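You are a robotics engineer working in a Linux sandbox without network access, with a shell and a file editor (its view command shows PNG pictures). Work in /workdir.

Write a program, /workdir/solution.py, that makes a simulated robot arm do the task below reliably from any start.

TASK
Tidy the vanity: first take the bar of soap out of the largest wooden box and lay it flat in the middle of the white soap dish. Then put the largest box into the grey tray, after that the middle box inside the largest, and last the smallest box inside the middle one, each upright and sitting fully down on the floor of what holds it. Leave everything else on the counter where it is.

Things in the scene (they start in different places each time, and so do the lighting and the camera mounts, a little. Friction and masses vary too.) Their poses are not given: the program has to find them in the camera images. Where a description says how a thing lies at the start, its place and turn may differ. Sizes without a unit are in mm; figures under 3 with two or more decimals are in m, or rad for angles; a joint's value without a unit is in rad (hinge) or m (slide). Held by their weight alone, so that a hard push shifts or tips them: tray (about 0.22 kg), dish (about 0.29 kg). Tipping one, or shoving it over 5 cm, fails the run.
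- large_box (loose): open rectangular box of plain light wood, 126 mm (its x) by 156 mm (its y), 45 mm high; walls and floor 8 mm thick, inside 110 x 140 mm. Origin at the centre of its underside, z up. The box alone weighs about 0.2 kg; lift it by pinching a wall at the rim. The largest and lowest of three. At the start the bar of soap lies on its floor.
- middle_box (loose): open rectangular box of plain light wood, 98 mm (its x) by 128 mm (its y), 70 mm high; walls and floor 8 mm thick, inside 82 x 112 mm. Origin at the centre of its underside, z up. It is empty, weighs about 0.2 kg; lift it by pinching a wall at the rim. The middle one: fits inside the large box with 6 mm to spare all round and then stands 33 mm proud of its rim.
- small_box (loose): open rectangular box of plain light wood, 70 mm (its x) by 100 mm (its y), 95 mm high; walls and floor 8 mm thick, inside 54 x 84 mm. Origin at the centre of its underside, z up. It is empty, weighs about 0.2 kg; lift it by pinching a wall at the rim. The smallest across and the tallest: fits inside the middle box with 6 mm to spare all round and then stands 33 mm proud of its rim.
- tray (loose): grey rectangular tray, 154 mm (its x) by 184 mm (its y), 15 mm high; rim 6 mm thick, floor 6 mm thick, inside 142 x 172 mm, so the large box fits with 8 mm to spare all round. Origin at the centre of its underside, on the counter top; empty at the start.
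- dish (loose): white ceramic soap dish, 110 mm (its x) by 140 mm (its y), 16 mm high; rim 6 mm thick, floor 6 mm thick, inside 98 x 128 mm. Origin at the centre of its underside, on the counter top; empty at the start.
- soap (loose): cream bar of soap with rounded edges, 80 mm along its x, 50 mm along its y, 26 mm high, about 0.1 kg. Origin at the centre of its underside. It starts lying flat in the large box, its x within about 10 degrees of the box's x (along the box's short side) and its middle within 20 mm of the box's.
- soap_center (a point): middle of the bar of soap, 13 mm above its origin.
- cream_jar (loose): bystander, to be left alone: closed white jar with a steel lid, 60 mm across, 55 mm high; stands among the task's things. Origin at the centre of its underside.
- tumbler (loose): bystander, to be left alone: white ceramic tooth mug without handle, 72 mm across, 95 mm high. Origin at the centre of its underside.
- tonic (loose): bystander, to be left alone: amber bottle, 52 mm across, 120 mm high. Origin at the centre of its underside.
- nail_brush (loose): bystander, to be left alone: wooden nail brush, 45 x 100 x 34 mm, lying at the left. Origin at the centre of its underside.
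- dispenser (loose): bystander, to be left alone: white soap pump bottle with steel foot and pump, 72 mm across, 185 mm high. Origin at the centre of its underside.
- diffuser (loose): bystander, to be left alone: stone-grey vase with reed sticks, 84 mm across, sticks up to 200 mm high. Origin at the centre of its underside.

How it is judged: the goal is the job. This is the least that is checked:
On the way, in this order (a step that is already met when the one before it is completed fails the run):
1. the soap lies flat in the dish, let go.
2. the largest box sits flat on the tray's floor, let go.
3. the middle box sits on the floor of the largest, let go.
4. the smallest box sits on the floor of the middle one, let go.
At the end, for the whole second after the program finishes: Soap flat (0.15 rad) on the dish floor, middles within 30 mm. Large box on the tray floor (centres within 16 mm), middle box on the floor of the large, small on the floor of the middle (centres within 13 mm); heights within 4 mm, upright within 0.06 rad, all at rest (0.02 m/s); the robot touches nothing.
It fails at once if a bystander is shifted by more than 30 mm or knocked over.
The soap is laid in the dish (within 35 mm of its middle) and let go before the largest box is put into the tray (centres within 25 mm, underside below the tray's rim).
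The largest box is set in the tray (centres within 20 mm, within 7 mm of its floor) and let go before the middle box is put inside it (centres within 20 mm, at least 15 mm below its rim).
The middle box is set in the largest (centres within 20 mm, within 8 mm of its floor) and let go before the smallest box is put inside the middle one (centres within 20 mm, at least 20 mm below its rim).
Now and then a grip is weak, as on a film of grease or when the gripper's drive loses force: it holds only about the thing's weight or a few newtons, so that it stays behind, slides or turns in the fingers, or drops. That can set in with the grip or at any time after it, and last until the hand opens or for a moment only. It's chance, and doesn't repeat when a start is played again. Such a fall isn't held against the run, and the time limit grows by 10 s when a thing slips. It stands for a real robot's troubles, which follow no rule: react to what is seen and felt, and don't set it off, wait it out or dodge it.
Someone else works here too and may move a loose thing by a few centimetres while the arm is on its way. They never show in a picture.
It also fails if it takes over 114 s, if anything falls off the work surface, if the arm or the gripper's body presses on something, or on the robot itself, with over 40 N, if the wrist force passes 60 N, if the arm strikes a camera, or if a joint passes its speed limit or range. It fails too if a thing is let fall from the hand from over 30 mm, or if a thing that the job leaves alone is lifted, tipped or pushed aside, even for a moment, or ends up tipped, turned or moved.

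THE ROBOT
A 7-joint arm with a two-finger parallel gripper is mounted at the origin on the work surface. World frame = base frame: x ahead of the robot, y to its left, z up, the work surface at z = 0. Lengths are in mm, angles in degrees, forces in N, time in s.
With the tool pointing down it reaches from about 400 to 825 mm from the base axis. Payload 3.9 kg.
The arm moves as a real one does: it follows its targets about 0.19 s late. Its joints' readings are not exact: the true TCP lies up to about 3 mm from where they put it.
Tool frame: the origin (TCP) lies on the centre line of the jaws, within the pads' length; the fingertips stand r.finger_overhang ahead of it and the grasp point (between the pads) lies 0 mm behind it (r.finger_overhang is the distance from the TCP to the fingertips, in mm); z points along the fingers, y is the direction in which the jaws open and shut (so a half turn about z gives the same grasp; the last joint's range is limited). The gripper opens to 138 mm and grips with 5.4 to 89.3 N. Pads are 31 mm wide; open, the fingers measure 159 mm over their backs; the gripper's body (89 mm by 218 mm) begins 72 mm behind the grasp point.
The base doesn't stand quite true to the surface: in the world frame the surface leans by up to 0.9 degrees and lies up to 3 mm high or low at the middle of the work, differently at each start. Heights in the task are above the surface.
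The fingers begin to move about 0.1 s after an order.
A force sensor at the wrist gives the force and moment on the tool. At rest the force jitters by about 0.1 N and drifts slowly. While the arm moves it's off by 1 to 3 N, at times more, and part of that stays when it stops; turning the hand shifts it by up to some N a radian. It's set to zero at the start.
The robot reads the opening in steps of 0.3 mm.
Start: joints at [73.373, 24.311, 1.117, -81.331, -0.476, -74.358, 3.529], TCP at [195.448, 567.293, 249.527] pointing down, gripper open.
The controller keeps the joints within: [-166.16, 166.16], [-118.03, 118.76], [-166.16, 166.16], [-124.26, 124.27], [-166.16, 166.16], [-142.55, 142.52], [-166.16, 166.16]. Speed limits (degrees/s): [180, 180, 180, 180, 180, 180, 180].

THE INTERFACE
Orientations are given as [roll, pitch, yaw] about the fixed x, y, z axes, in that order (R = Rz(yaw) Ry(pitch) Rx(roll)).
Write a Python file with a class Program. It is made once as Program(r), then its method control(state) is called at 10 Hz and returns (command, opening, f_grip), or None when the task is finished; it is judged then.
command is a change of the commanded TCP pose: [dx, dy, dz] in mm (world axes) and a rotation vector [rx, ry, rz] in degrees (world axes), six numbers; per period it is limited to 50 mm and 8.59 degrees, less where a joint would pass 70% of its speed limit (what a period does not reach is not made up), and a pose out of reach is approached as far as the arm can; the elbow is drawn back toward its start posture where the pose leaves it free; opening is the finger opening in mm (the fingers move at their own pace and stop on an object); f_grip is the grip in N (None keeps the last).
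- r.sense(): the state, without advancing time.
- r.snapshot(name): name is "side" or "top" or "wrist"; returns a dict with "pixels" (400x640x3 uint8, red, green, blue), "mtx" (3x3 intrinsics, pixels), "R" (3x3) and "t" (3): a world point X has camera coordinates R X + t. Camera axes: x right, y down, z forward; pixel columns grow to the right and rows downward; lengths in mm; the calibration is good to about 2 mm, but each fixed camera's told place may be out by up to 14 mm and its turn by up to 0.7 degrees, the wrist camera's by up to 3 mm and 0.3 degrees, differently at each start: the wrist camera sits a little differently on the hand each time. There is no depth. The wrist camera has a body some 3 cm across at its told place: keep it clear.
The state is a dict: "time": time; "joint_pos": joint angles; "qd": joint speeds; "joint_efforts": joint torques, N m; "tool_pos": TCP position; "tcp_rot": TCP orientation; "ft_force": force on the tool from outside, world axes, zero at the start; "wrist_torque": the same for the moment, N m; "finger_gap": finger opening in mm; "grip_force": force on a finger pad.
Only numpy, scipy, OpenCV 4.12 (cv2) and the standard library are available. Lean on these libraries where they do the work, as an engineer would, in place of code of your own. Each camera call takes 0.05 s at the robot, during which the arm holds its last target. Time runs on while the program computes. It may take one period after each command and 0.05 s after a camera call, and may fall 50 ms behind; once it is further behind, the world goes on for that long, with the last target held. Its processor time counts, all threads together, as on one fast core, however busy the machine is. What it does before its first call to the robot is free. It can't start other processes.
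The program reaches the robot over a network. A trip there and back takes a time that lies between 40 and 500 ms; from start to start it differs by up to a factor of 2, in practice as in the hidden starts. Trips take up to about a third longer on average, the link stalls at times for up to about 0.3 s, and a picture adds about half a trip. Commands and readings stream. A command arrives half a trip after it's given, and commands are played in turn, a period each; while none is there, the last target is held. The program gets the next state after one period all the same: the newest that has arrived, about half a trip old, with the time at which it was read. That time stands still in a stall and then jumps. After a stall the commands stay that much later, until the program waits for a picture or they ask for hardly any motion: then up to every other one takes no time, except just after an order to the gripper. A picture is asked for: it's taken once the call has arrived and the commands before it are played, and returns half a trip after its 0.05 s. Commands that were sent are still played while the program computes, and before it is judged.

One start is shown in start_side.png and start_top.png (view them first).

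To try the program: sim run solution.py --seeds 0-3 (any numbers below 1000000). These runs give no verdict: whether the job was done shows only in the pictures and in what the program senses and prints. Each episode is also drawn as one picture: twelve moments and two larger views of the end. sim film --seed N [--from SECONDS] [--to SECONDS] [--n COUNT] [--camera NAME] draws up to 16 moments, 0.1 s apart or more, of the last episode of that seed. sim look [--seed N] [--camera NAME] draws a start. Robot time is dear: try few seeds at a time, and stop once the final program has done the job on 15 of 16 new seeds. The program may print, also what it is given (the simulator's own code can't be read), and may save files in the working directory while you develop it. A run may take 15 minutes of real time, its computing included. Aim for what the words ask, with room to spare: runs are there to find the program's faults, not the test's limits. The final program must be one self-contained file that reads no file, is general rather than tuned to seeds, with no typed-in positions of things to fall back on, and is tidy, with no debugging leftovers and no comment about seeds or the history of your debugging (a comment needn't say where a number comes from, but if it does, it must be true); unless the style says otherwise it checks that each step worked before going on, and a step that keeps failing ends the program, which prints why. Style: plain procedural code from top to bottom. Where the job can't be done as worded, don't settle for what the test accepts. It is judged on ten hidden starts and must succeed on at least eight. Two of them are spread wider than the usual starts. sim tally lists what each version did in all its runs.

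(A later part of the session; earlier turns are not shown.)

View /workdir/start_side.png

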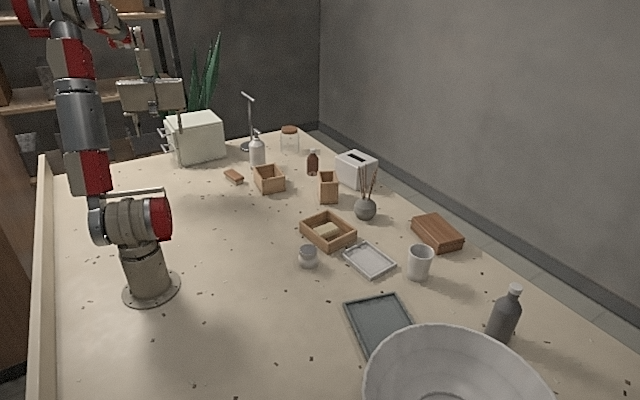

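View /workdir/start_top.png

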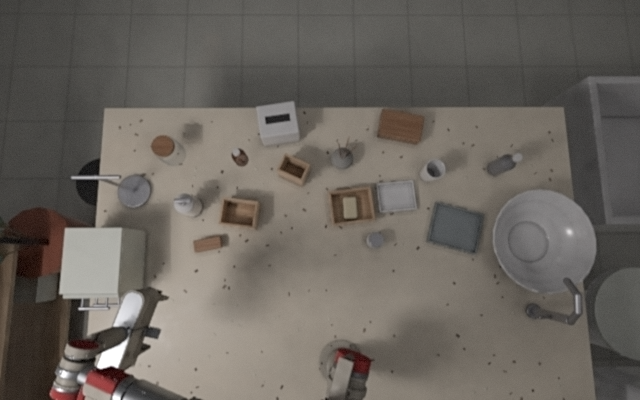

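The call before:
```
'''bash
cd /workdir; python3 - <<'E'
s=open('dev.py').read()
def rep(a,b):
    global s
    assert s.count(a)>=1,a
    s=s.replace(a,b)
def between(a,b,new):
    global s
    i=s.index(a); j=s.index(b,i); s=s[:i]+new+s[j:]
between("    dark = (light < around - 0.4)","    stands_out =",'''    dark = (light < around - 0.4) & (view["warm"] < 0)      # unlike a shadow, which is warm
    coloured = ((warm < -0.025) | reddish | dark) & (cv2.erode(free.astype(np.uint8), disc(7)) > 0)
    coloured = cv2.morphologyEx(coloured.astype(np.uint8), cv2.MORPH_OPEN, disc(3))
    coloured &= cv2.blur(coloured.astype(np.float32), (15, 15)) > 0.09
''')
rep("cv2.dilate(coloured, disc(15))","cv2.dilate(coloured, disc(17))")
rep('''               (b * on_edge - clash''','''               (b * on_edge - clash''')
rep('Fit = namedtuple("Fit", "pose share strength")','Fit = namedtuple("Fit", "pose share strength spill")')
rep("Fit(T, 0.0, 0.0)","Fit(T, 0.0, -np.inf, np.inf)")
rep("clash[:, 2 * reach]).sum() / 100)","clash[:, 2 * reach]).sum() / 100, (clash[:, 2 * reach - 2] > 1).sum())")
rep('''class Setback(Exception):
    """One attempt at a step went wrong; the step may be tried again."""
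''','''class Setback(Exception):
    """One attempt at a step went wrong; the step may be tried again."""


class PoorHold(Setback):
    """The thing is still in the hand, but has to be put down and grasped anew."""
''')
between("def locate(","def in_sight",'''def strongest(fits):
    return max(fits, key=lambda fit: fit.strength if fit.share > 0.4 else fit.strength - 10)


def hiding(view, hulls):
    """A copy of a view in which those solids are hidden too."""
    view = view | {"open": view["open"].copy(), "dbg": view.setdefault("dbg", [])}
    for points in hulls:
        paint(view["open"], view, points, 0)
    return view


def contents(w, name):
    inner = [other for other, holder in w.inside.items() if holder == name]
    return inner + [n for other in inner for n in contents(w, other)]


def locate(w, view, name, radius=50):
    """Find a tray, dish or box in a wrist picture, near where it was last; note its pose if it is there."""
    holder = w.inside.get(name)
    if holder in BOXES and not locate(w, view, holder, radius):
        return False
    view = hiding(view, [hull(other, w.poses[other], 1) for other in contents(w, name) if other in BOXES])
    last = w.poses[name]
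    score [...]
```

View /workdir/m.png

```text
30 0.1 {'tray': 0.75, 'dish': 0.7, 'large': 0.76, 'middle': 0.69, 'small': 0.72} 1169
seed 3: ran (86.3 s, 0.57 s of it while the program computed)
  peaks (forces smoothed over 0.04 s; joint_speed as a share of its limit): {'wrist_N': 13.78, 'joint_speed': 0.2}; upsets: ['dish was moved 25 mm at 
  printed:
    {'tray': 0.77, 'dish': 0.86, 'large': 0.68, 'middle': 0.8, 'small': 0.7}
        look 1 t=4.2 [636.9 153.9 240.  180.    0.   18. ] err [-0.7  0.5 -0.1] 0.02 gap 67.8 grip 0 [-0.1 -0.  -0.7]
          large: score 0.86 share 0.98 str 2.72 [676.  179.4  -0.4] yaw 18.0 tilt 0.1 moved [ 2.  13.4 -0.4] 0.0
          tray: score 0.61 share 0.95 str 4.62 [635.4 -62.4  -3. ] yaw -17.1 tilt 0.6 moved [-1.6 14.6 -3. ] 0.9
          large: score 0.87 share 0.97 str 2.87 [676.1 179.4  -0.4] yaw 18.0 tilt 0.1 moved [ 0. -0.  0.] 0.0
      soap t=4.2
        look 2 t=6.3 [636.8 177.9 150.  180.    0.   15.4] err [-0.6  2.2  0.2] 0.21 gap 67.8 grip 0 [-0.   0.  -0.8]
          large: score 0.89 share 0.96 str 2.90 [676.2 179.5  -1.1] yaw 17.9 tilt 0.2 moved [ 0.2  0.1 -0.7] -0.2
    9.4 s: the grip on the soap is weak
          NO TOUCH
        look 3 t=13.3 [636.6 178.8 150.  180.    0.   14.3] err [ 1.2  1.8 -0.1] 0.11 gap 64.0 grip 0 [-0.5 -0.5 -0.6]
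          rediscovered [675.2 190.3   6.9] 14.5 0.0 large
          seated soap: [360.5 362.9   6.9] yaw 0.5
        look 4 t=15.2 [637.5 180.6 150.  180.    0.   14.5] err [-1.5 -0.5 -0.2] -0.02 gap 67.8 grip 0 [-0.1 -0.4 -0.9]
          large: score 0.89 share 0.96 str 2.90 [676.3 179.5  -1.2] yaw 17.9 tilt 0.3 moved [ 0.   0.  -0.1] -0.0
        look 5 t=19.8 [661.7 186.7  94.  180.    0.   14.5] err [  0.3  -0.7 -10.4] -0.06 gap 49.6 grip 60 [ 0.6 -0.6 -1.4]
        look 6 t=22.8 [ 397.7 -186.9   94.   180.     0.   -76. ] err [0.4 0.2 0.1] -0.08 gap 49.6 grip 60 [ 0.1 -0.3 -1.6]
          dish: score 0.62 share 0.98 str 2.33 [ 404.  -229.4   -6.4] yaw 13.5 tilt 0.1 moved [-9.2 19.6 -6.4] -0.5
        look 7 t=24.9 [ 400.7 -215.8   46.6  180.     0.   -76.5] err [0.6 0.1 0.3] 0.02 gap 49.6 grip 60 [-0.3 -0.5 -1.7]
          dish: score 0.49 share 0.86 str 2.13 [ 403.7 -229.6   -6.9] yaw 13.5 tilt 0.1 moved [-0.3 -0.2 -0.5] 0.0
          landed 7.0 from expected [ 0.1 -0.1]
        look 8 t=29.5 [ 394.6 -191.7  150.   180.     0.   -76.5] err [ 0.6 -2.7 -0. ] -0.14 gap 64.0 grip 0 [-0.  -0.6 -0.8]
          dish: score 0.87 share 1.00 str 4.03 [ 404.1 -229.4   -6.8] yaw 13.6 tilt 0.1 moved [0.4 0.2 0.1] 0.1
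          seated soap: [0.6 0.4 6. ] yaw 89.8
      large t=29.5
        look 9 t=32.5 [612.4 185.2 150.  180.    0.  -72.1] err [-1.2  0.6 -0. ] 0.08 gap 28.2 grip 0 [-0.6 -0.8 -0.9]
          large: score 0.65 share 0.97 str 2.80 [678.5 180.1  -0.9] yaw 17.9 tilt 0.5 moved [2.2 0.6 0.3] -0.0
          middle: score 0.98 share 0.91 str 2.80 [478.9  88.7  -5.6] yaw -9.3 tilt 1.2 moved [ 5.7  0.7 -5.6] 0.7
        look 10 t=37.0 [622.3 162.  120.5 180.    0.  -72.1] err [ -0.8  -0.3 -11.1] -0.01 gap 7.7 grip 60 [ 0.3 -0.4 -2.2]
          held large: share 0.92 str 1.26 spill 0 [ 0.5 -0.  -1.1] tilt 0.2
        look 11 t=39.8 [ 579.3  -45.3  256.2  179.5    0.2 -107.1] err [-0.1  0.6 -0.1] -0.18 gap 7.7 grip 60 [-0.7 -0.4 -2.3]
          held large: share 0.88 str 1.99 spill 0 [ 0.2 -0.  -0.3] tilt 0.4
          tray: score 0.30 share 0.60 str 2.20 [638.9 -62.9  -3.1] yaw -17.1 tilt 0.6 moved [ 3.5 -0.5 -0.1] 0.1
        look 12 t=42.5 [ 582.1  -45.4   65.6  179.6   -0.1 -107.1] err [0.1 0.7 0.3] -0.07 gap 7.7 grip 60 [-0.2 -0.4 -2.8]
          held large: share 0.87 str 2.09 spill 0 [-0.5 -0.2  0.3] tilt 0.1
          tray: score 0.38 share 0.94 str 2.12 [637.7 -63.6  -2.6] yaw -17.1 tilt 0.6 moved [-1.2 -0.6  0.6] -0.1
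          landed 1.0 from expected [ 1.6 -0.3]
        look 13 t=48.1 [ 589.   -21.9  150.   180.     0.  -107.3] err [-0.1  4.  -1.4] 0.47 gap 24.0 grip 0 [-0.9 -0.3 -0.7]
          large: score 0.74 share 0.71 str 3.44 [640.9 -63.8   4.5] yaw -17.3 tilt 0.5 moved [ 3.2 -0.2  0.1] -0.1
          seated large: [3.1 0.7 7.1] yaw -0.1
      middle t=48.1
        look 14 t=50.3 [438.6 120.6 150.  180.    0.  -99.3] err [0.8 1.1 0. ] 0.22 gap 28.2 grip 0 [-0.4 -0.4 -0.8]
          middle: score 0.72 share 0.71 str 2.23 [480.3  88.6  -5.6] yaw -9.5 tilt 1.2 moved [ 1.3 -0.1  0. ] -0.2
        look 15 t=54.7 [435.9  96.1 130.7 180.    0.  -99.5] err [ -0.1   0.4 -10.8] -0.04 gap 7.7 grip 60 [-0.2  0.  -2.5]
          held middle: share 0.82 str 1.05 spill 0 [ 0.8 -0.7  1.2] tilt 0.8
        look 16 t=57.1 [ 637.4  -62.3  144.4  178.8   -0.3 -107.3] err [-0.3 -0.4  0. ] -0.15 gap 7.7 grip 60 [-0.4 -0.5 -2.4]
          held middle: share 0.78 str 0.84 spill 0 [ 0.4  0.1 -0.8] tilt 0.5
          large: score 0.47 share 0.87 str 2.50 [640.8 -63.6   4. ] yaw -17.4 tilt 0.4 moved [-0.2  0.2 -0.5] -0.1
        look 17 t=59.2 [ 597.6  -49.2  126.1  179.4   -0.4 -107.2] err [-0.1 -0.2  0.2] -0.00 gap 7.7 grip 60 [-0.3 -0.2 -2.7]
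          held middle: share 0.80 str 0.85 spill 0 [-0.1 -0.1  0.1] tilt 0.1
          large: score 0.40 share 0.72 str 2.06 [640.5 -63.6   4.4] yaw -17.2 tilt 0.4 moved [-0.3  0.   0.4] 0.2
          landed -0.1 from expected [ 0.5 -0.3]
        look 18 t=65.7 [ 604.6  -25.4  157.3  180.     0.  -107. ] err [ 0.1  4.6 -1.3] 0.55 gap 24.0 grip 0 [ 0.3 -0.3 -0.4]
          large: score 0.44 share 1.00 str 1.70 [640.5 -63.5   4.8] yaw -17.2 tilt 0.1 moved [0.  0.  0.5] -0.0
          middle: score 0.00 share 0.85 str 1.44 [640.8 -63.5  12.3] yaw -16.9 tilt 0.0 moved [ 0.3  0.  -0.4] 0.3
          seated middle: [0.3 0.1 7.5] yaw 0.3
      small t=65.7
        look 19 t=68.6 [416.  340.1 170.  180.    0.  -98. ] err [ 0.3 -0.2  0. ] 0.08 gap 28.2 grip 0 [-0.7 -0.1 -0.8]
          small: score 0.67 share 0.81 str 1.96 [445.  312.5  -2.4] yaw -8.7 tilt 0.6 moved [ 1.8  1.4 -2.4] -0.7
        look 20 t=73.0 [414.4 317.2 186.8 180.    0.  -98.7] err [  0.1   0.6 -11.6] -0.01 gap 7.7 grip 60 [ 0.1 -0.8 -2.5]
          held small: share 0.50 str 0.53 spill 0 [-1.7  0.9 -2.7] tilt 0.7
        look 21 t=76.0 [ 654.4  -46.7  201.   180.6   -0.  -106.9] err [-0.1  0.9 -0. ] -0.05 gap 7.7 grip 60 [-0.8 -0.6 -2.8]
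          held small: share 0.61 str 0.80 spill 0 [ 0.3 -0.3 -2.3] tilt 0.3
          large: score 0.37 share 0.94 str 2.53 [640.5 -63.2   5.4] yaw -17.2 tilt 0.1 moved [0.  0.3 0.6] 0.0
          middle: score 0.00 share 0.94 str 0.71 [641.3 -63.3  12.3] yaw -16.9 tilt 0.0 moved [ 0.4 -0.1 -0.7] -0.0
        look 22 t=77.9 [ 612.   -54.6  188.9  180.6   -0.3 -107. ] err [-0.4 -1.9  0.3] -0.12 gap 7.7 grip 60 [-0.9 -0.6 -3. ]
          held small: share 0.65 str 0.66 spill 0 [ 0.5  0.1 -0.7] tilt 0.1
          large: score 0.49 share 0.97 str 2.93 [640.9 -63.5   4.9] yaw -17.3 tilt 0.1 moved [ 0.4 -0.3 -0.5] -0.1
          middle: score 0.00 share 0.57 str 0.87 [640.4 -63.9  11.9] yaw -17.0 tilt 0.0 moved [-1.3 -0.3  0.2] 0.0
          landed 0.0 from expected [ 0.2 -0.5]
        look 23 t=84.6 [ 617.8  -31.4  189.9  180.     0.  -106.7] err [-0.6 -2.3 -2.3] 0.01 gap 24.0 grip 0 [-0.4  0.4 -0.8]
          large: score 0.46 share 0.95 str 2.61 [640.7 -63.4   5.3] yaw -17.4 tilt 0.2 moved [-0.2  0.   0.4] -0.1
          middle: score 0.00 share 0.98 str 0.63 [640.4 -63.4  12.3] yaw -16.9 tilt 0.0 moved [ 0.2  0.5 -0.1] 0.2
          small: score 0.00 share 0.75 str 1.01 [641.4 -64.3  20.9] yaw -16.5 tilt 0.0 moved [ 0.9 -0.9  0.6] 0.4
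          seated small: [ 1.2 -0.6  8.6] yaw 0.4
    done
    saved 216359_667
seed 15: ran (80.06 s, 0.23 s of it while the program computed)
  peaks (forces smoothed over 0.04 s; joint_speed as a share of its limit): {'wrist_N': 16.26, 'joint_speed': 0.52}
  printed:
    {'tray': 0.68, 'dish': 0.81, 'large': 0.59, 'middle': 0.44, 'small': 0.66}
        look 1 t=3.4 [506.5 463.7 240.  180.    0.  -16. ] err [ 0.1 -0.2  1.1] -0.04 gap 68.2 grip 0 [-0.  -0.6  0.1]
          large: score 0.74 share 0.99 str 3.13 [547.6 451.8   0.7] yaw -16.0 tilt 0.1 moved [ 3.6 -1.2  0.7] -0.0
          large: score 0.72 share 0.99 str 3.13 [547.6 451.9   0.8] yaw -16.0 tilt 0.2 moved [0. 0. 0.] -0.0
      soap t=3.4
        look 2 t=5.3 [510.  445.6 150.  180.    0.  -18.2] err [0.1 0.2 0.3] 0.00 gap 68.2 grip 0 [ 0.4 -0.7  0.3]
          large: score 0.77 share 0.97 str 2.77 [548.3 451.    1.2] yaw -16.2 tilt 0.4 moved [ 0.7 -0.9  0.5] -0.2
        look 3 t=10.2 [534.3 437.3 134.  180.    0.  -18.1] err [  0.3   0.2 -11.2] -0.01 gap 49.6 grip 60 [-0.6 -1.1  0.5]
        look 4 t=14.0 [ 402.5 -315.1  134.   180.     0.   -80. ] err [-0.4  0.7  0.4] -0.04 gap 49.6 grip 60 [-0.7 -0.5 -0.9]
          dish: score 0.60 share 0.89 str 2.44 [ 414.8 -383.4   -7.4] yaw 9.1 tilt 0.1 moved [ 1.2 -5.2 -7.4] -0.9
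        look 5 t=16.4 [ 412.6 -369.5   45.6  180.     0.   -80.9] err [ 0.  0. -0.] 0.00 gap 49.6 grip 60 [-0.5 -0.5 -0.6]
          dish: score 0.55 share 0.89 str 2.22 [ 414.4 -384.1   -9. ] yaw 9.1 tilt 0.2 moved [-0.4 -0.7 -1.6] -0.0
          landed 4.7 from expected [ 0.3 -0.4]
        look 6 t=21.3 [ 408.2 -345.6  150.   180.     0.   -80.9] err [ 3.7 -3.   1.3] 0.08 gap 64.0 grip 0 [-0.3 -1.   0.7]
          dish: score 0.89 share 1.00 str 3.67 [ 414.7 -383.4   -8.7] yaw 9.0 tilt 0.2 moved [0.3 0.7 0.3] -0.1
          seated soap: [ 3.9 -1.9  6. ] yaw 89.6
      large t=21.3
        look 7 t=25.1 [503.6 386.9 150.  180.    0.  -16.2] err [ 0.7 -2.2  0.1] -0.10 gap 28.2 grip 0 [ 0.2 -0.6  0.2]
          large: score 0.66 share 0.95 str 2.91 [548.5 451.1   1.6] yaw -16.2 tilt 0.9 moved [0.2 0.1 0.3] -0.0
        look 8 t=29.9 [527.8 380.1 150.4 180.    0.  -16.2] err [  0.2   0.  -10.6] -0.02 gap 7.7 grip 60 [ 0.  -0.6 -1.4]
          held large: share 0.50 str 0.64 spill 0 [1.8 3.7 0.1] tilt 0.9
        look 9 t=33.0 [ 500.  -159.4  150.4  179.2   -0.3   -6. ] err [-0.4  0.8  0.3] -0.06 gap 7.7 grip 60 [ 0.2  0.1 -1.8]
          held large: share 0.61 str 0.85 spill 0 [-0.2  0.   0.1] tilt 0.1
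          tray: score 0.58 share 0.99 str 3.63 [ 524.1 -131.7   -5.1] yaw -5.7 tilt 0.1 moved [ 0.5 -3.5 -5.1] 0.3
        look 10 t=35.8 [ 514.6 -208.3   62.9  179.1   -0.3   -5.8] err [0.5 0.3 0.3] -0.06 gap 7.7 grip 60 [ 0.1 -0.3 -2. ]
          held large: share 0.51 str 0.81 spill 0 [ 0.4 -0.5  0.4] tilt 0.1
          tray: score 0.40 share 0.95 str 2.40 [ 524.3 -132.6   -5.2] yaw -5.8 tilt 0.2 moved [ 0.2 -0.8 -0.2] -0.1
          landed 2.1 from expected [-0.3 -0.2]
        look 11 t=41.4 [ 488.6 -205.7  150.   180.     0.    -6.5] err [ 8.1 -1.5 -0.1] 0.12 gap 24.0 grip 0 [ 0.6 -0.2  0.2]
          large: score 0.65 share 0.95 str 3.89 [ 522.9 -131.5    1.2] yaw -6.6 tilt 0.5 moved [-1.3  1.1 -1.7] -0.8
          seated large: [-1.4  0.9  6.4] yaw -0.8
      middle t=41.5
        look 12 t=44.3 [488.  174.7 150.  180.    0.   96. ] err [-0.4 -0.2  0.1] 0.06 gap 27.8 grip 0 [-0.5  0.3  0.2]
          middle: score 0.63 share 0.86 str 2.15 [443.5 183.   -2.3] yaw 4.9 tilt 0.1 moved [  2.9 -11.8  -2.3] -1.1
        look 13 t=48.7 [488.3 186.9 174.1 180.    0.   94.9] err [  0.3   0.  -11. ] -0.02 gap 7.7 grip 60 [-0.2 -0.5 -1.3]
          held middle: share 0.89 str 1.76 spill 0 [-3.5  1.   0.7] tilt 0.1
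        look 14 t=51.3 [ 525.7 -151.9  173.5  180.1    0.    83.4] err [-0.3  2.2 -0.1] 0.19 gap 7.7 grip 60 [-0.2  0.1 -2.5]
          held middle: share 0.75 str 1.13 spill 0 [0.1 0.  0. ] tilt 0.3
          large: score 0.53 share 0.91 str 2.65 [ 520.3 -135.4    1.3] yaw -6.7 tilt 0.4 moved [-2.6 -3.9  0.2] -0.1
        look 15 t=53.6 [ 568.1 -141.9  122.8  179.8    0.1   83.3] err [ 0.6 -0.1  0.7] -0.00 gap 7.7 grip 60 [-0.3  0.2 -2. ]
          held middle: share 0.79 str 0.99 spill 0 [0.  0.1 0. ] tilt 0.1
          large: score 0.39 share 0.93 str 1.54 [ 520.6 -135.     1.6] yaw -6.7 tilt 0.4 moved [0.3 0.3 0.3] 0.0
          landed -1.2 from expected [ 0. -0.]
        look 16 t=60.3 [ 565.5 -166.4  153.4  180.     0.    83.3] err [ 0.1  1.8 -3. ] -0.14 gap 24.0 grip 0 [-0.5  0.2  0.2]
          large: score 0.44 share 0.98 str 1.61 [ 520.8 -135.6    1.6] yaw -6.4 tilt 0.4 moved [ 0.2 -0.5 -0. ] 0.3
          middle: score 0.00 share 0.91 str 1.67 [ 520.3 -136.3    8.5] yaw -6.7 tilt 0.1 moved [-0.5 -0.7  0.2] -0.3
          seated middle: [-0.4 -0.8  6.9] yaw -0.3
      small t=60.3
        look 17 t=62.9 [543.5  50.5 170.  180.    0.    6. ] err [1.5 0.9 1.3] 0.10 gap 28.2 grip 0 [ 0.2 -0.4  0.2]
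          small: score 0.46 share 0.78 str 1.56 [567.6  93.5  -3. ] yaw 5.7 tilt 0.6 moved [ 4.  -5.3 -3. ] -0.3
        look 18 t=67.3 [572.1  47.8 183.2 180.    0.    5.7] err [  0.5   0.  -11.4] -0.07 gap 7.7 grip 60 [-0.1 -0.6 -1.3]
          held small: share 0.82 str 1.14 spill 0 [0.4 3.8 0.4] tilt 0.5
        look 19 t=69.5 [ 499.8 -139.1  198.   179.4   -0.    -6.7] err [-0.5  0.  -0. ] -0.27 gap 7.7 grip 60 [ 0.1 -1.1 -1.8]
          held small: share 0.82 str 0.72 spill 0 [-0.2  0.3 -0.5] tilt 0.2
          large: score 0.30 share 0.67 str 2.56 [ 522.7 -133.7    1.8] yaw -6.5 tilt 0.4 moved [1.9 1.9 0.2] -0.1
          middle: score 0.00 share 0.84 str 0.79 [ 523.4 -131.7    9.1] yaw -6.8 tilt 0.2 moved [1.2 2.8 0.4] 0.0
        look 20 t=71.4 [ 517.  -180.7  181.5  179.5   -0.3   -6.7] err [1.3 0.5 0.8] 0.03 gap 7.7 grip 60 [-0.2 -0.5 -1.5]
          held small: share 0.88 str 0.69 spill 0 [ 0.3 -0.3  0.4] tilt 0.2
          large: score 0.48 share 0.98 str 2.18 [ 523.5 -131.3    2. ] yaw -6.5 tilt 0.4 moved [0.8 2.4 0.2] -0.0
          middle: score 0.00 share 0.95 str 0.97 [ 523.2 -132.4    9.6] yaw -6.7 tilt 0.2 moved [-1.  -3.   0.3] 0.1
          landed -0.2 from expected [-0.  -0.3]
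        look 21 t=78.4 [ 491.8 -178.1  187.5  180.     0.    -6.7] err [ 6.9 -0.   0.2] 0.25 gap 24.0 grip 0 [ 0.3 -0.3  0.8]
          large: score 0.45 share 1.00 str 2.71 [ 523.1 -131.3    1.8] yaw -6.7 tilt 0.4 moved [-0.3  0.1 -0.2] -0.2
          middle: score 0.00 share 0.89 str 0.95 [ 523.7 -132.8   10.2] yaw -6.6 tilt 0.2 moved [ 0.8 -0.5  0.7] 0.3
          small: score 0.00 share 0.81 str 1.22 [ 522.8 -133.7   18.1] yaw -7.0 tilt 0.0 moved [-0.9 -0.9  0.1] -0.4
          seated small: [-0.8 -1.   7.9] yaw -0.4
    done
    saved 216361_25
seed 23: ran (87.58 s, 0.83 s of it while the program computed)
  peaks (forces smoothed over 0.04 s; joint_speed as a share of its limit): {'wrist_N': 12.59, 'joint_speed': 0.3}; upsets: ['dish was moved 27 mm at 
  printed:
    {'tray': 0.71, 'dish': 0.83, 'large': 0.69, 'middle': 0.77, 'small': 0.79}
        look 1 t=3.3 [475.1 315.6 240.  180.    0.   -6. ] err [-0.3  0.1 -0.4] -0.04 gap 67.8 grip 0 [-0.4 -0.6  0.1]
          large: score 0.79 share 0.97 str 2.90 [498.3 324.6   1.5] yaw -5.8 tilt 0.1 moved [-1.7 11.6  1.5] 0.2
          large: score 0.84 share 0.97 str 3.03 [498.4 324.5   1.6] yaw -5.8 tilt 0.2 moved [ 0. -0.  0.] 0.0
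      soap t=3.3
        look 2 t=5.3 [473.  320.2 150.  180.    0.   -6. ] err [ 0.1 -0.  -0. ] -0.01 gap 67.8 grip 0 [-0.5 -0.8  0.2]
          large: score 0.80 share 0.99 str 2.74 [498.8 324.5   1.4] yaw -5.8 tilt 0.3 moved [ 0.4 -0.1 -0.2] 0.0
        look 3 t=10.4 [497.3 317.3 148.  180.    0.   -5. ] err [  0.3   0.2 -11.3] -0.01 gap 49.6 grip 60 [-0.7 -1.  -1. ]
        look 4 t=14.0 [ 489.3 -359.9  148.   180.     0.   -76. ] err [-0.5  0.8 -0.2] -0.02 gap 49.6 grip 60 [-1.6 -1.3 -0.9]
          dish: score 0.50 share 1.00 str 2.68 [ 530.8 -387.3    6.6] yaw 15.1 tilt 0.2 moved [29.5 21.1  6.6] 1.1
        look 5 t=16.4 [ 530.8 -387.3   59.6  180.     0.   -74.9] err [ 0.1 -0.1 -0.1] -0.01 gap 49.6 grip 60 [-1.6 -1.  -1. ]
          dish: score 0.45 share 0.89 str 2.14 [ 530.8 -387.1    6.5] yaw 15.1 tilt 0.2 moved [-0.   0.1 -0. ] -0.1
          landed 0.6 from expected [ 0.1 -0.1]
        look 6 t=22.1 [ 524.3 -363.   150.   180.     0.   -74.9] err [ 3.4 -0.1  0.7] 0.25 gap 64.0 grip 0 [-1.  -0.7  0.1]
          dish: score 0.63 share 1.00 str 3.87 [ 530.8 -387.1    6.2] yaw 15.0 tilt 0.4 moved [-0.   0.1 -0.3] -0.1
          seated soap: [ 0.3 -0.4  6. ] yaw -89.5
      large t=22.4
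        look 7 t=26.1 [442.6 355.3 150.  180.    0.  -95.8] err [-0.7 -0.1  0.2] 0.17 gap 28.2 grip 0 [-2.1 -1.  -0.7]
          large: score 0.67 share 0.99 str 2.82 [501.  326.4   0.7] yaw -5.9 tilt 0.3 moved [ 2.2  1.9 -0.6] -0.1
    29.2 s: the grip on the large is weak
          NO TOUCH
        look 8 t=32.7 [444.9 357.3 150.  180.    0.  -95.9] err [ 0.8 -0.3 -0.8] -0.03 gap 24.0 grip 0 [-2.3 -0.8  0.4]
            cand 0.98 2.27 [500.7 325.9   0.6] -5.9 0.5
            cand 0.97 2.37 [501.  325.8   0.3] -6.0 0.7
            cand 0.98 2.37 [501.  325.8   0.3] -6.0 0.6
            cand 0.95 2.36 [501.  325.8   0.3] -6.0 0.7
            cand 0.42 1.09 [493.6 327.4  18.5] -7.2 22.9
            cand 0.97 2.03 [500.6 325.8   0.7] -6.0 0.7
          rediscovered [501.  325.8   0.3] -6.0 0.6 None
          seated large: [-277.5  382.5    0.3] yaw 10.0
        look 9 t=34.6 [444.9 356.8 150.  180.    0.  -96. ] err [-0.1  0.8  0.5] 0.08 gap 28.2 grip 0 [-1.9 -0.8 -0. ]
          large: score 0.69 share 0.99 str 2.84 [500.9 326.    0.5] yaw -5.9 tilt 0.5 moved [-0.2  0.1  0.3] 0.1
        look 10 t=39.3 [442.2 332.  149.9 180.    0.  -95.9] err [ -0.5  -0.2 -11. ] -0.07 gap 7.7 grip 60 [-1.9  0.1 -1.9]
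          held large: share 0.78 str 1.22 spill 2 [ 0.4 -0.4 -0.4] tilt 0.5
        look 11 t=42.6 [ 649.7  -94.2  150.3  179.7    0.4 -106. ] err [-1.3 -0.6  0.4] -0.11 gap 7.7 grip 60 [-1.8 -0.1 -1.5]
          held large: share 0.82 str 1.56 spill 7 [-0.3 -0.1 -0. ] tilt 0.1
          tray: score 0.51 share 0.90 str 3.17 [ 670.  -114.7    3.6] yaw -16.6 tilt 0.0 moved [7.6 3.7 3.6] -0.6
        look 12 t=44.9 [ 613.6  -97.5   71.2  179.8    0.5 -106.8] err [0.1 0.1 0.3] -0.01 gap 7.7 grip 60 [-2.1 -0.4 -2.2]
          held large: share 0.69 str 1.59 spill 6 [-0.3 -0.   0.4] tilt 0.0
          tray: score 0.32 share 0.77 str 1.92 [ 669.9 -115.1    3. ] yaw -16.5 tilt 0.1 moved [-0.  -0.4 -0.6] 0.1
          landed 3.2 from expected [ 0.6 -0.2]
        look 13 t=50.1 [ 620.9  -74.1  150.   180.     0.  -106.7] err [ 0.1  3.4 -1.3] 0.40 gap 24.0 grip 0 [-1.8 -0.9 -0.3]
          large: score 0.62 share 0.98 str 4.04 [ 671.6 -114.7   11. ] yaw -16.6 tilt 0.1 moved [ 1.7  0.3 -1.2] -0.1
          seated large: [1.5 0.8 8. ] yaw -0.1
          small: score 1.00 share 0.98 str 2.44 [470.1 -52.2   3.1] yaw -30.2 tilt 0.6 moved [ 8.8 -3.8  3.1] 1.8
      middle t=50.2
        look 14 t=52.7 [584.3 256.6 150.  180.    0.  -98. ] err [-0.1  0.3 -0.1] 0.13 gap 28.2 grip 0 [-2.1 -0.8  0.1]
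          middle: score 0.67 share 0.99 str 2.46 [632.5 227.8   1.7] yaw -8.2 tilt 0.1 moved [7.1 2.2 1.7] -0.2
        look 15 t=57.0 [587.9 234.2 135.2 180.    0.  -98.2] err [ -1.1  -0.9 -11.1] -0.05 gap 7.7 grip 60 [-1.7 -1.4 -1.7]
          held middle: share 0.87 str 1.76 spill 0 [-0.1 -0.3  0.6] tilt 0.4
        look 16 t=59.7 [ 666.7 -113.3  150.   180.1   -0.  -106.6] err [-0.3  0.4  0.1] -0.10 gap 7.7 grip 60 [-2.5 -0.7 -1.9]
          held middle: share 0.76 str 1.08 spill 0 [ 0.4  0.1 -0.7] tilt 0.1
          large: score 0.47 share 0.90 str 2.59 [ 670.9 -114.4   11.3] yaw -16.5 tilt 0.1 moved [-0.7  0.3  0.3] 0.1
        look 17 t=61.6 [ 627.3 -101.2  133.3  180.2   -0.  -106.6] err [-0.1 -0.2  0.1] -0.06 gap 7.7 grip 60 [-1.7 -0.2 -2.4]
          held middle: share 0.70 str 0.92 spill 0 [-0.1 -0.   0.2] tilt 0.1
          large: score 0.31 share 0.95 str 1.50 [ 670.7 -114.5   11.9] yaw -16.5 tilt 0.1 moved [-0.1 -0.1  0.6] 0.1
          landed -0.9 from expected [ 0.5 -0.2]
        look 18 t=68.1 [ 634.3  -77.4  164.   180.     0.  -106.5] err [ 0.3  4.7 -0.8] 0.45 gap 24.0 grip 0 [-2.  -0.3 -0.1]
          large: score 0.39 share 0.94 str 1.59 [ 671.  -114.2   11.9] yaw -16.6 tilt 0.0 moved [0.3 0.3 0. ] -0.1
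          middle: score 0.00 share 0.97 str 1.67 [ 671.2 -114.6   18.9] yaw -16.4 tilt 0.0 moved [ 0.2 -0.3 -0.2] 0.1
          seated middle: [ 0.3 -0.2  7. ] yaw 0.1
          small: score 0.99 share 1.00 str 2.59 [470.2 -52.1   3.1] yaw -30.2 tilt 0.7 moved [ 0.1  0.1 -0.1] 0.0
      small t=68.1
        look 19 t=70.3 [ 456.   -14.9  173.1  180.     0.  -120.2] err [ 0.4 -0.3  0.1] 0.01 gap 28.2 grip 0 [-1.7 -0.5  0.4]
          small: score 0.73 share 0.98 str 2.26 [471.  -52.3   2.8] yaw -30.2 tilt 0.4 moved [ 0.8 -0.2 -0.2] -0.1
        look 20 t=74.7 [ 444.3  -36.7  193.2  180.     0.  -120.2] err [ -0.7   1.9 -12.4] 0.15 gap 7.7 grip 60 [-1.4 -0.5 -2.1]
          held small: share 0.93 str 1.42 spill 0 [0.4 0.6 1.1] tilt 0.2
        look 21 t=77.1 [ 686.   -98.1  208.1  179.6    0.  -106.4] err [-0.1 -0.1 -0. ] -0.06 gap 7.7 grip 60 [-2.2 -0.2 -2.4]
          held small: share 0.88 str 0.85 spill 0 [ 0.2 -0.  -1.2] tilt 0.3
          large: score 0.40 share 0.68 str 3.01 [ 669.7 -113.6   15.2] yaw -16.5 tilt 0.1 moved [-1.4  0.6  3.3] 0.0
          middle: score 0.00 share 0.89 str 0.80 [ 670.9 -114.3   20.4] yaw -16.4 tilt 0.1 moved [ 1.  -0.4 -1.8] 0.0
        look 22 t=79.0 [ 640.7 -105.7  192.5  179.9   -0.1 -106.5] err [-0.1  0.   0.1] -0.01 gap 7.7 grip 60 [-2.  -0.3 -2.3]
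          held small: share 0.94 str 0.86 spill 0 [-0.1 -0.   0. ] tilt 0.1
          large: score 0.43 share 0.95 str 2.80 [ 671.4 -114.5   14.7] yaw -16.7 tilt 0.1 moved [ 1.8 -0.9 -0.6] -0.2
          middle: score 0.00 share 0.49 str 0.77 [ 669.9 -114.    19.9] yaw -16.4 tilt 0.1 moved [-2.7  1.2  0.1] 0.2
          landed -1.0 from expected [ 0.3 -0.2]
        look 23 t=85.8 [ 646.8  -81.5  196.8  180.     0.  -106.4] err [ 0.   2.3 -1.3] 0.27 gap 24.0 grip 0 [-2.2  0.9 -0.3]
          large: score 0.43 share 0.71 str 2.42 [ 671.4 -114.    15. ] yaw -16.6 tilt 0.1 moved [-0.   0.5  0.4] 0.1
          middle: score 0.00 share 0.84 str 0.61 [ 669.5 -113.8   20.4] yaw -16.3 tilt 0.1 moved [-0.4 -0.3  0.1] 0.1
          small: score 0.00 share 0.72 str 0.92 [ 670.5 -114.    27.9] yaw -16.3 tilt 0.0 moved [ 1.  -0.2  0.6] -0.1
          seated small: [1.  0.1 7.5] yaw -0.1
    done
    saved 216361_821
seed 28: ran (83.12 s, 1.04 s of it while the program computed)
  peaks (forces smoothed over 0.04 s; joint_speed as a share of its limit): {'wrist_N': 17.03, 'joint_speed': 0.25}
  printed:
    {'tray': 0.78, 'dish': 0.86, 'large': 0.72, 'middle': 0.66, 'small': 0.61}
        look 1 t=3.8 [571.  288.4 240.  180.    0.   -2. ] err [-0.7  0.5 -0.6] 0.02 gap 68.2 grip 0 [-0.1 -0.2  0.1]
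          large: score 0.92 share 0.88 str 2.96 [622.5 271.7   0.5] yaw -3.7 tilt 0.0 moved [ 12.5 -15.3   0.5] -1.7
          large: score 0.89 share 0.88 str 3.11 [622.5 271.7   0.5] yaw -3.7 tilt 0.0 moved [-0. -0.  0.] -0.0
      soap t=3.8
        look 2 t=5.7 [595.1 292.4 150.  180.    0.   -9.6] err [-0.  -0.  -0.1] 0.01 gap 68.2 grip 0 [-0.  -0.   0.4]
          large: score 0.84 share 0.92 str 2.97 [622.2 271.5   0.1] yaw -3.7 tilt 0.1 moved [-0.3 -0.1 -0.5] 0.0
        look 3 t=10.7 [619.2 288.  162.1 180.  -15.   -9.5] err [  0.   -0.1 -10.9] -0.05 gap 49.9 grip 60 [-0.1 -0.9 -0.8]
        look 4 t=13.9 [ 451.6 -216.8  162.1  180.   -15.  -104. ] err [0.2 0.  0.2] -0.07 gap 49.9 grip 60 [ 0.   0.3 -0.8]
          dish: score 0.60 share 1.00 str 2.83 [ 432.6 -263.4   -0.5] yaw -14.2 tilt 0.1 moved [-6.8  1.9 -0.5] -0.2
        look 5 t=16.4 [ 432.6 -263.4   54.7  180.   -15.  -104.2] err [0.1 0.1 0.2] 0.01 gap 49.9 grip 60 [-0.1  0.4 -1. ]
          dish: score 0.48 share 1.00 str 2.21 [ 432.4 -263.5   -1.2] yaw -14.2 tilt 0.1 moved [-0.3 -0.1 -0.7] 0.0
          landed -0.8 from expected [ 0.1 -0.2]
        look 6 t=22.5 [ 438.5 -239.3  150.   180.     0.  -104.2] err [-3.4 -4.5 -0.8] -0.40 gap 64.0 grip 0 [-0.1  0.   0.3]
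          dish: score 0.90 share 1.00 str 4.06 [ 432.1 -263.5   -1.8] yaw -14.2 tilt 0.1 moved [-0.2  0.  -0.6] 0.0
          seated soap: [ 2.  -0.9  6. ] yaw 89.6
      large t=22.5
        look 7 t=25.7 [564.9 300.3 150.  180.    0.  -93.7] err [-1.1  1.4  0. ] 0.22 gap 28.2 grip 0 [-0.4 -0.1  0.5]
          large: score 0.61 share 0.94 str 2.70 [623.1 268.9  -0. ] yaw -3.7 tilt 0.1 moved [ 0.9 -2.6 -0.1] -0.0
        look 8 t=29.8 [564.2 272.7  69.2 180.    0.  -93.7] err [-0.4 -0.2 -7.2] -0.03 gap 7.7 grip 60 [-0.6 -0.  -2.1]
          held large: share 0.66 str 1.13 spill 0 [1.8 0.5 0.2] tilt 0.1
        look 9 t=32.2 [ 613.6  -36.6   84.1  179.9   -0.1 -102. ] err [-0.5  0.1  0.1] -0.16 gap 7.7 grip 60 [-0.   0.4 -2.2]
          held large: share 0.69 str 1.54 spill 0 [-0.2 -0.1  0.3] tilt 0.1
          tray: score 0.48 share 0.93 str 3.01 [646.1 -65.3   0.3] yaw -12.1 tilt 0.2 moved [-6.4  0.   0.3] -0.1
        look 10 t=34.2 [ 586.9  -52.8   66.8  180.    -0.1 -102.3] err [ 0.2 -0.9  0.9] -0.09 gap 7.7 grip 60 [-0.3  0.1 -2.4]
          held large: share 0.66 str 1.54 spill 0 [-0.3 -0.1  0.4] tilt 0.0
          tray: score 0.36 share 0.96 str 1.78 [646.2 -65.   -0.1] yaw -11.9 tilt 0.2 moved [ 0.1  0.3 -0.3] 0.2
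          landed 1.4 from expected [ 0.6 -0.1]
        look 11 t=39.8 [ 592.5  -28.3  150.   180.     0.  -102.1] err [ 0.   5.  -1.4] 0.57 gap 24.0 grip 0 [-0.4  0.1  0.7]
          large: score 0.66 share 0.39 str 3.71 [647.2 -67.9   6.6] yaw -12.1 tilt 0.1 moved [ 1.  -2.9 -0.7] -0.1
    39.8 s: the large does not sit in the tray
        look 12 t=43.4 [ 675.2  -25.2  235.   180.     0.  -102.1] err [-0.2  0.   0.2] -0.01 gap 24.0 grip 0 [-0.3  0.3  0.3]
            cand 0.77 4.90 [645.8 -66.9  12.6] -12.0 0.1
            cand 0.77 4.40 [645.8 -67.1  12.8] -12.0 0.4
            cand 0.77 4.40 [645.8 -67.   12.8] -12.0 0.3
            cand 0.77 4.40 [645.7 -67.1  12.8] -12.0 0.5
            cand 0.77 4.40 [645.5 -67.   12.9] -12.0 0.5
            cand 0.77 4.40 [645.8 -67.   12.8] -12.0 0.4
          rediscovered [645.8 -66.9  12.6] -12.0 0.1 tray
          seated large: [-0.  -1.9 12.7] yaw -0.1
      middle t=43.4
        look 13 t=46.3 [379.8 158.  150.  180.    0.  -76. ] err [0.2 0.5 0.3] 0.06 gap 28.2 grip 0 [-0.  -0.1  0.2]
          middle: score 0.59 share 0.96 str 1.95 [432.7 147.3  -2. ] yaw 14.8 tilt 0.2 moved [ 3.2  2.7 -2. ] 0.8
        look 14 t=50.7 [389.2 135.8 137.1 180.    0.  -75.2] err [ -1.9  -0.3 -11.2] -0.07 gap 7.7 grip 60 [-0.4  0.3 -1.4]
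          held middle: share 0.65 str 0.98 spill 0 [1.9 3.7 0.3] tilt 0.3
        look 15 t=53.1 [ 645.3  -46.4  151.8  179.8    0.  -102. ] err [-0.3 -0.7 -0.2] -0.15 gap 8.0 grip 33 [-0.6 -0.6 -2. ]
          held middle: share 0.71 str 0.69 spill 11 [ 0.7 -3.8 -1.6] tilt 0.3
          REFIT middle: share 0.73 str 0.72 spill 11 [-0.4 -4.  -0.8] [-0.1  1.   0.1]
          large: score 0.46 share 0.76 str 2.54 [645.4 -64.9  12.4] yaw -12.0 tilt 0.1 moved [-0.3  2.  -0.3] 0.0
        look 16 t=55.1 [ 599.   -55.2  134.1  180.9    0.4 -102. ] err [0.  0.1 0.1] 0.04 gap 8.0 grip 33 [-0.6 -0.1 -2. ]
          held middle: share 0.70 str 0.73 spill 0 [-0.1 -0.2  0.3] tilt 0.1
          large: score 0.35 share 0.62 str 1.41 [645.7 -64.9  11.5] yaw -12.2 tilt 0.1 moved [ 0.3  0.  -0.9] -0.1
          NO TOUCH
          landed -6.0 from expected [-0. -0.]
        look 17 t=62.1 [ 604.7  -30.5  158.5  180.     0.  -102.1] err [ 0.5  4.3 -1.3] 0.50 gap 24.0 grip 0 [-0.4  0.8 -0. ]
          large: score 0.41 share 0.50 str 1.40 [645.6 -66.9  11.7] yaw -12.1 tilt 0.1 moved [-0.1 -2.   0.2] 0.0
          middle: score 0.00 share 0.97 str 1.65 [645.7 -64.8  14. ] yaw -12.0 tilt 0.1 moved [0.  2.1 0.4] 0.1
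          seated middle: [-0.4  2.1  2.4] yaw 0.1
      small t=62.1
        look 18 t=65.0 [375.7 388.3 170.  180.   -0.  -52. ] err [ 0.5 -0.9 -0. ] -0.00 gap 28.2 grip 0 [-0.4  0.2  0.4]
          small: score 0.50 share 0.65 str 1.19 [415.1 393.   -0.3] yaw 37.0 tilt 0.1 moved [-0.4  5.4 -0.3] -1.0
        look 19 t=69.5 [390.3 374.4 188.2 180.    0.  -53. ] err [  0.2   0.1 -11.4] -0.02 gap 7.7 grip 60 [-0.5 -0.8 -1.6]
          held small: share 0.74 str 0.83 spill 3 [ 2.  -0.1 -0.1] tilt 0.3
        look 20 t=72.5 [ 658.8  -47.1  203.1  179.9   -0.  -102. ] err [-0.5  0.9 -0.1] 0.01 gap 7.7 grip 60 [-0.3 -0.  -1.7]
          held small: share 0.63 str 0.49 spill 3 [-0.1  0.  -0.7] tilt 0.1
          large: score 0.34 share 0.97 str 2.94 [645.7 -65.1  12.4] yaw -11.9 tilt 0.1 moved [0.1 1.8 0.7] 0.2
          middle: score 0.00 share 0.93 str 0.74 [645.2 -64.8  14.9] yaw -12.0 tilt 0.1 moved [-0.5 -1.8  0.1] -0.2
        look 21 t=74.5 [ 613.3  -58.2  187.8  179.8    0.2 -101.9] err [-0.2  0.1  0.1] 0.03 gap 7.7 grip 60 [ 0.   0.2 -2. ]
          held small: share 0.60 str 0.42 spill 0 [ 0.1 -0.1 -0.3] tilt 0.1
          large: score 0.49 share 0.82 str 2.39 [647.2 -65.5  12.7] yaw -12.1 tilt 0.1 moved [ 1.5 -0.4  0.4] -0.2
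          middle: score 0.00 share 0.46 str 0.57 [644.2 -64.5  15.3] yaw -12.3 tilt 0.1 moved [-2.5  0.7  0.1] -0.2
          landed -1.3 from expected [ 0.4 -0.4]
        look 22 t=81.6 [ 617.4  -33.3  192.   180.     0.  -102.2] err [-0.3  0.2 -2.9] 0.29 gap 24.0 grip 0 [-0.2 -0.4  0.9]
          large: score 0.41 share 0.67 str 2.24 [646.7 -66.6   8.9] yaw -12.4 tilt 0.1 moved [-0.5 -1.  -3.8] -0.4
          middle: score 0.00 share 0.81 str 0.56 [644.1 -64.8  11.6] yaw -12.4 tilt 0.1 moved [0.3 0.7 0.1] 0.3
          small: score 0.00 share 0.71 str 0.86 [645.4 -65.1  20.4] yaw -12.1 tilt 0.1 moved [ 1.3 -0.2  2.1] 0.3
          seated small: [1.3 0.1 8.8] yaw 0.3
    done
    saved 216355_496
seed 3 drawn, picture: /workdir/pics/film_14_3.png
seed 15 drawn, picture: /workdir/pics/film_14_15.png
seed 23 drawn, picture: /workdir/pics/film_14_23.png
seed 28 drawn, picture: /workdir/pics/film_14_28.png
4 run
```

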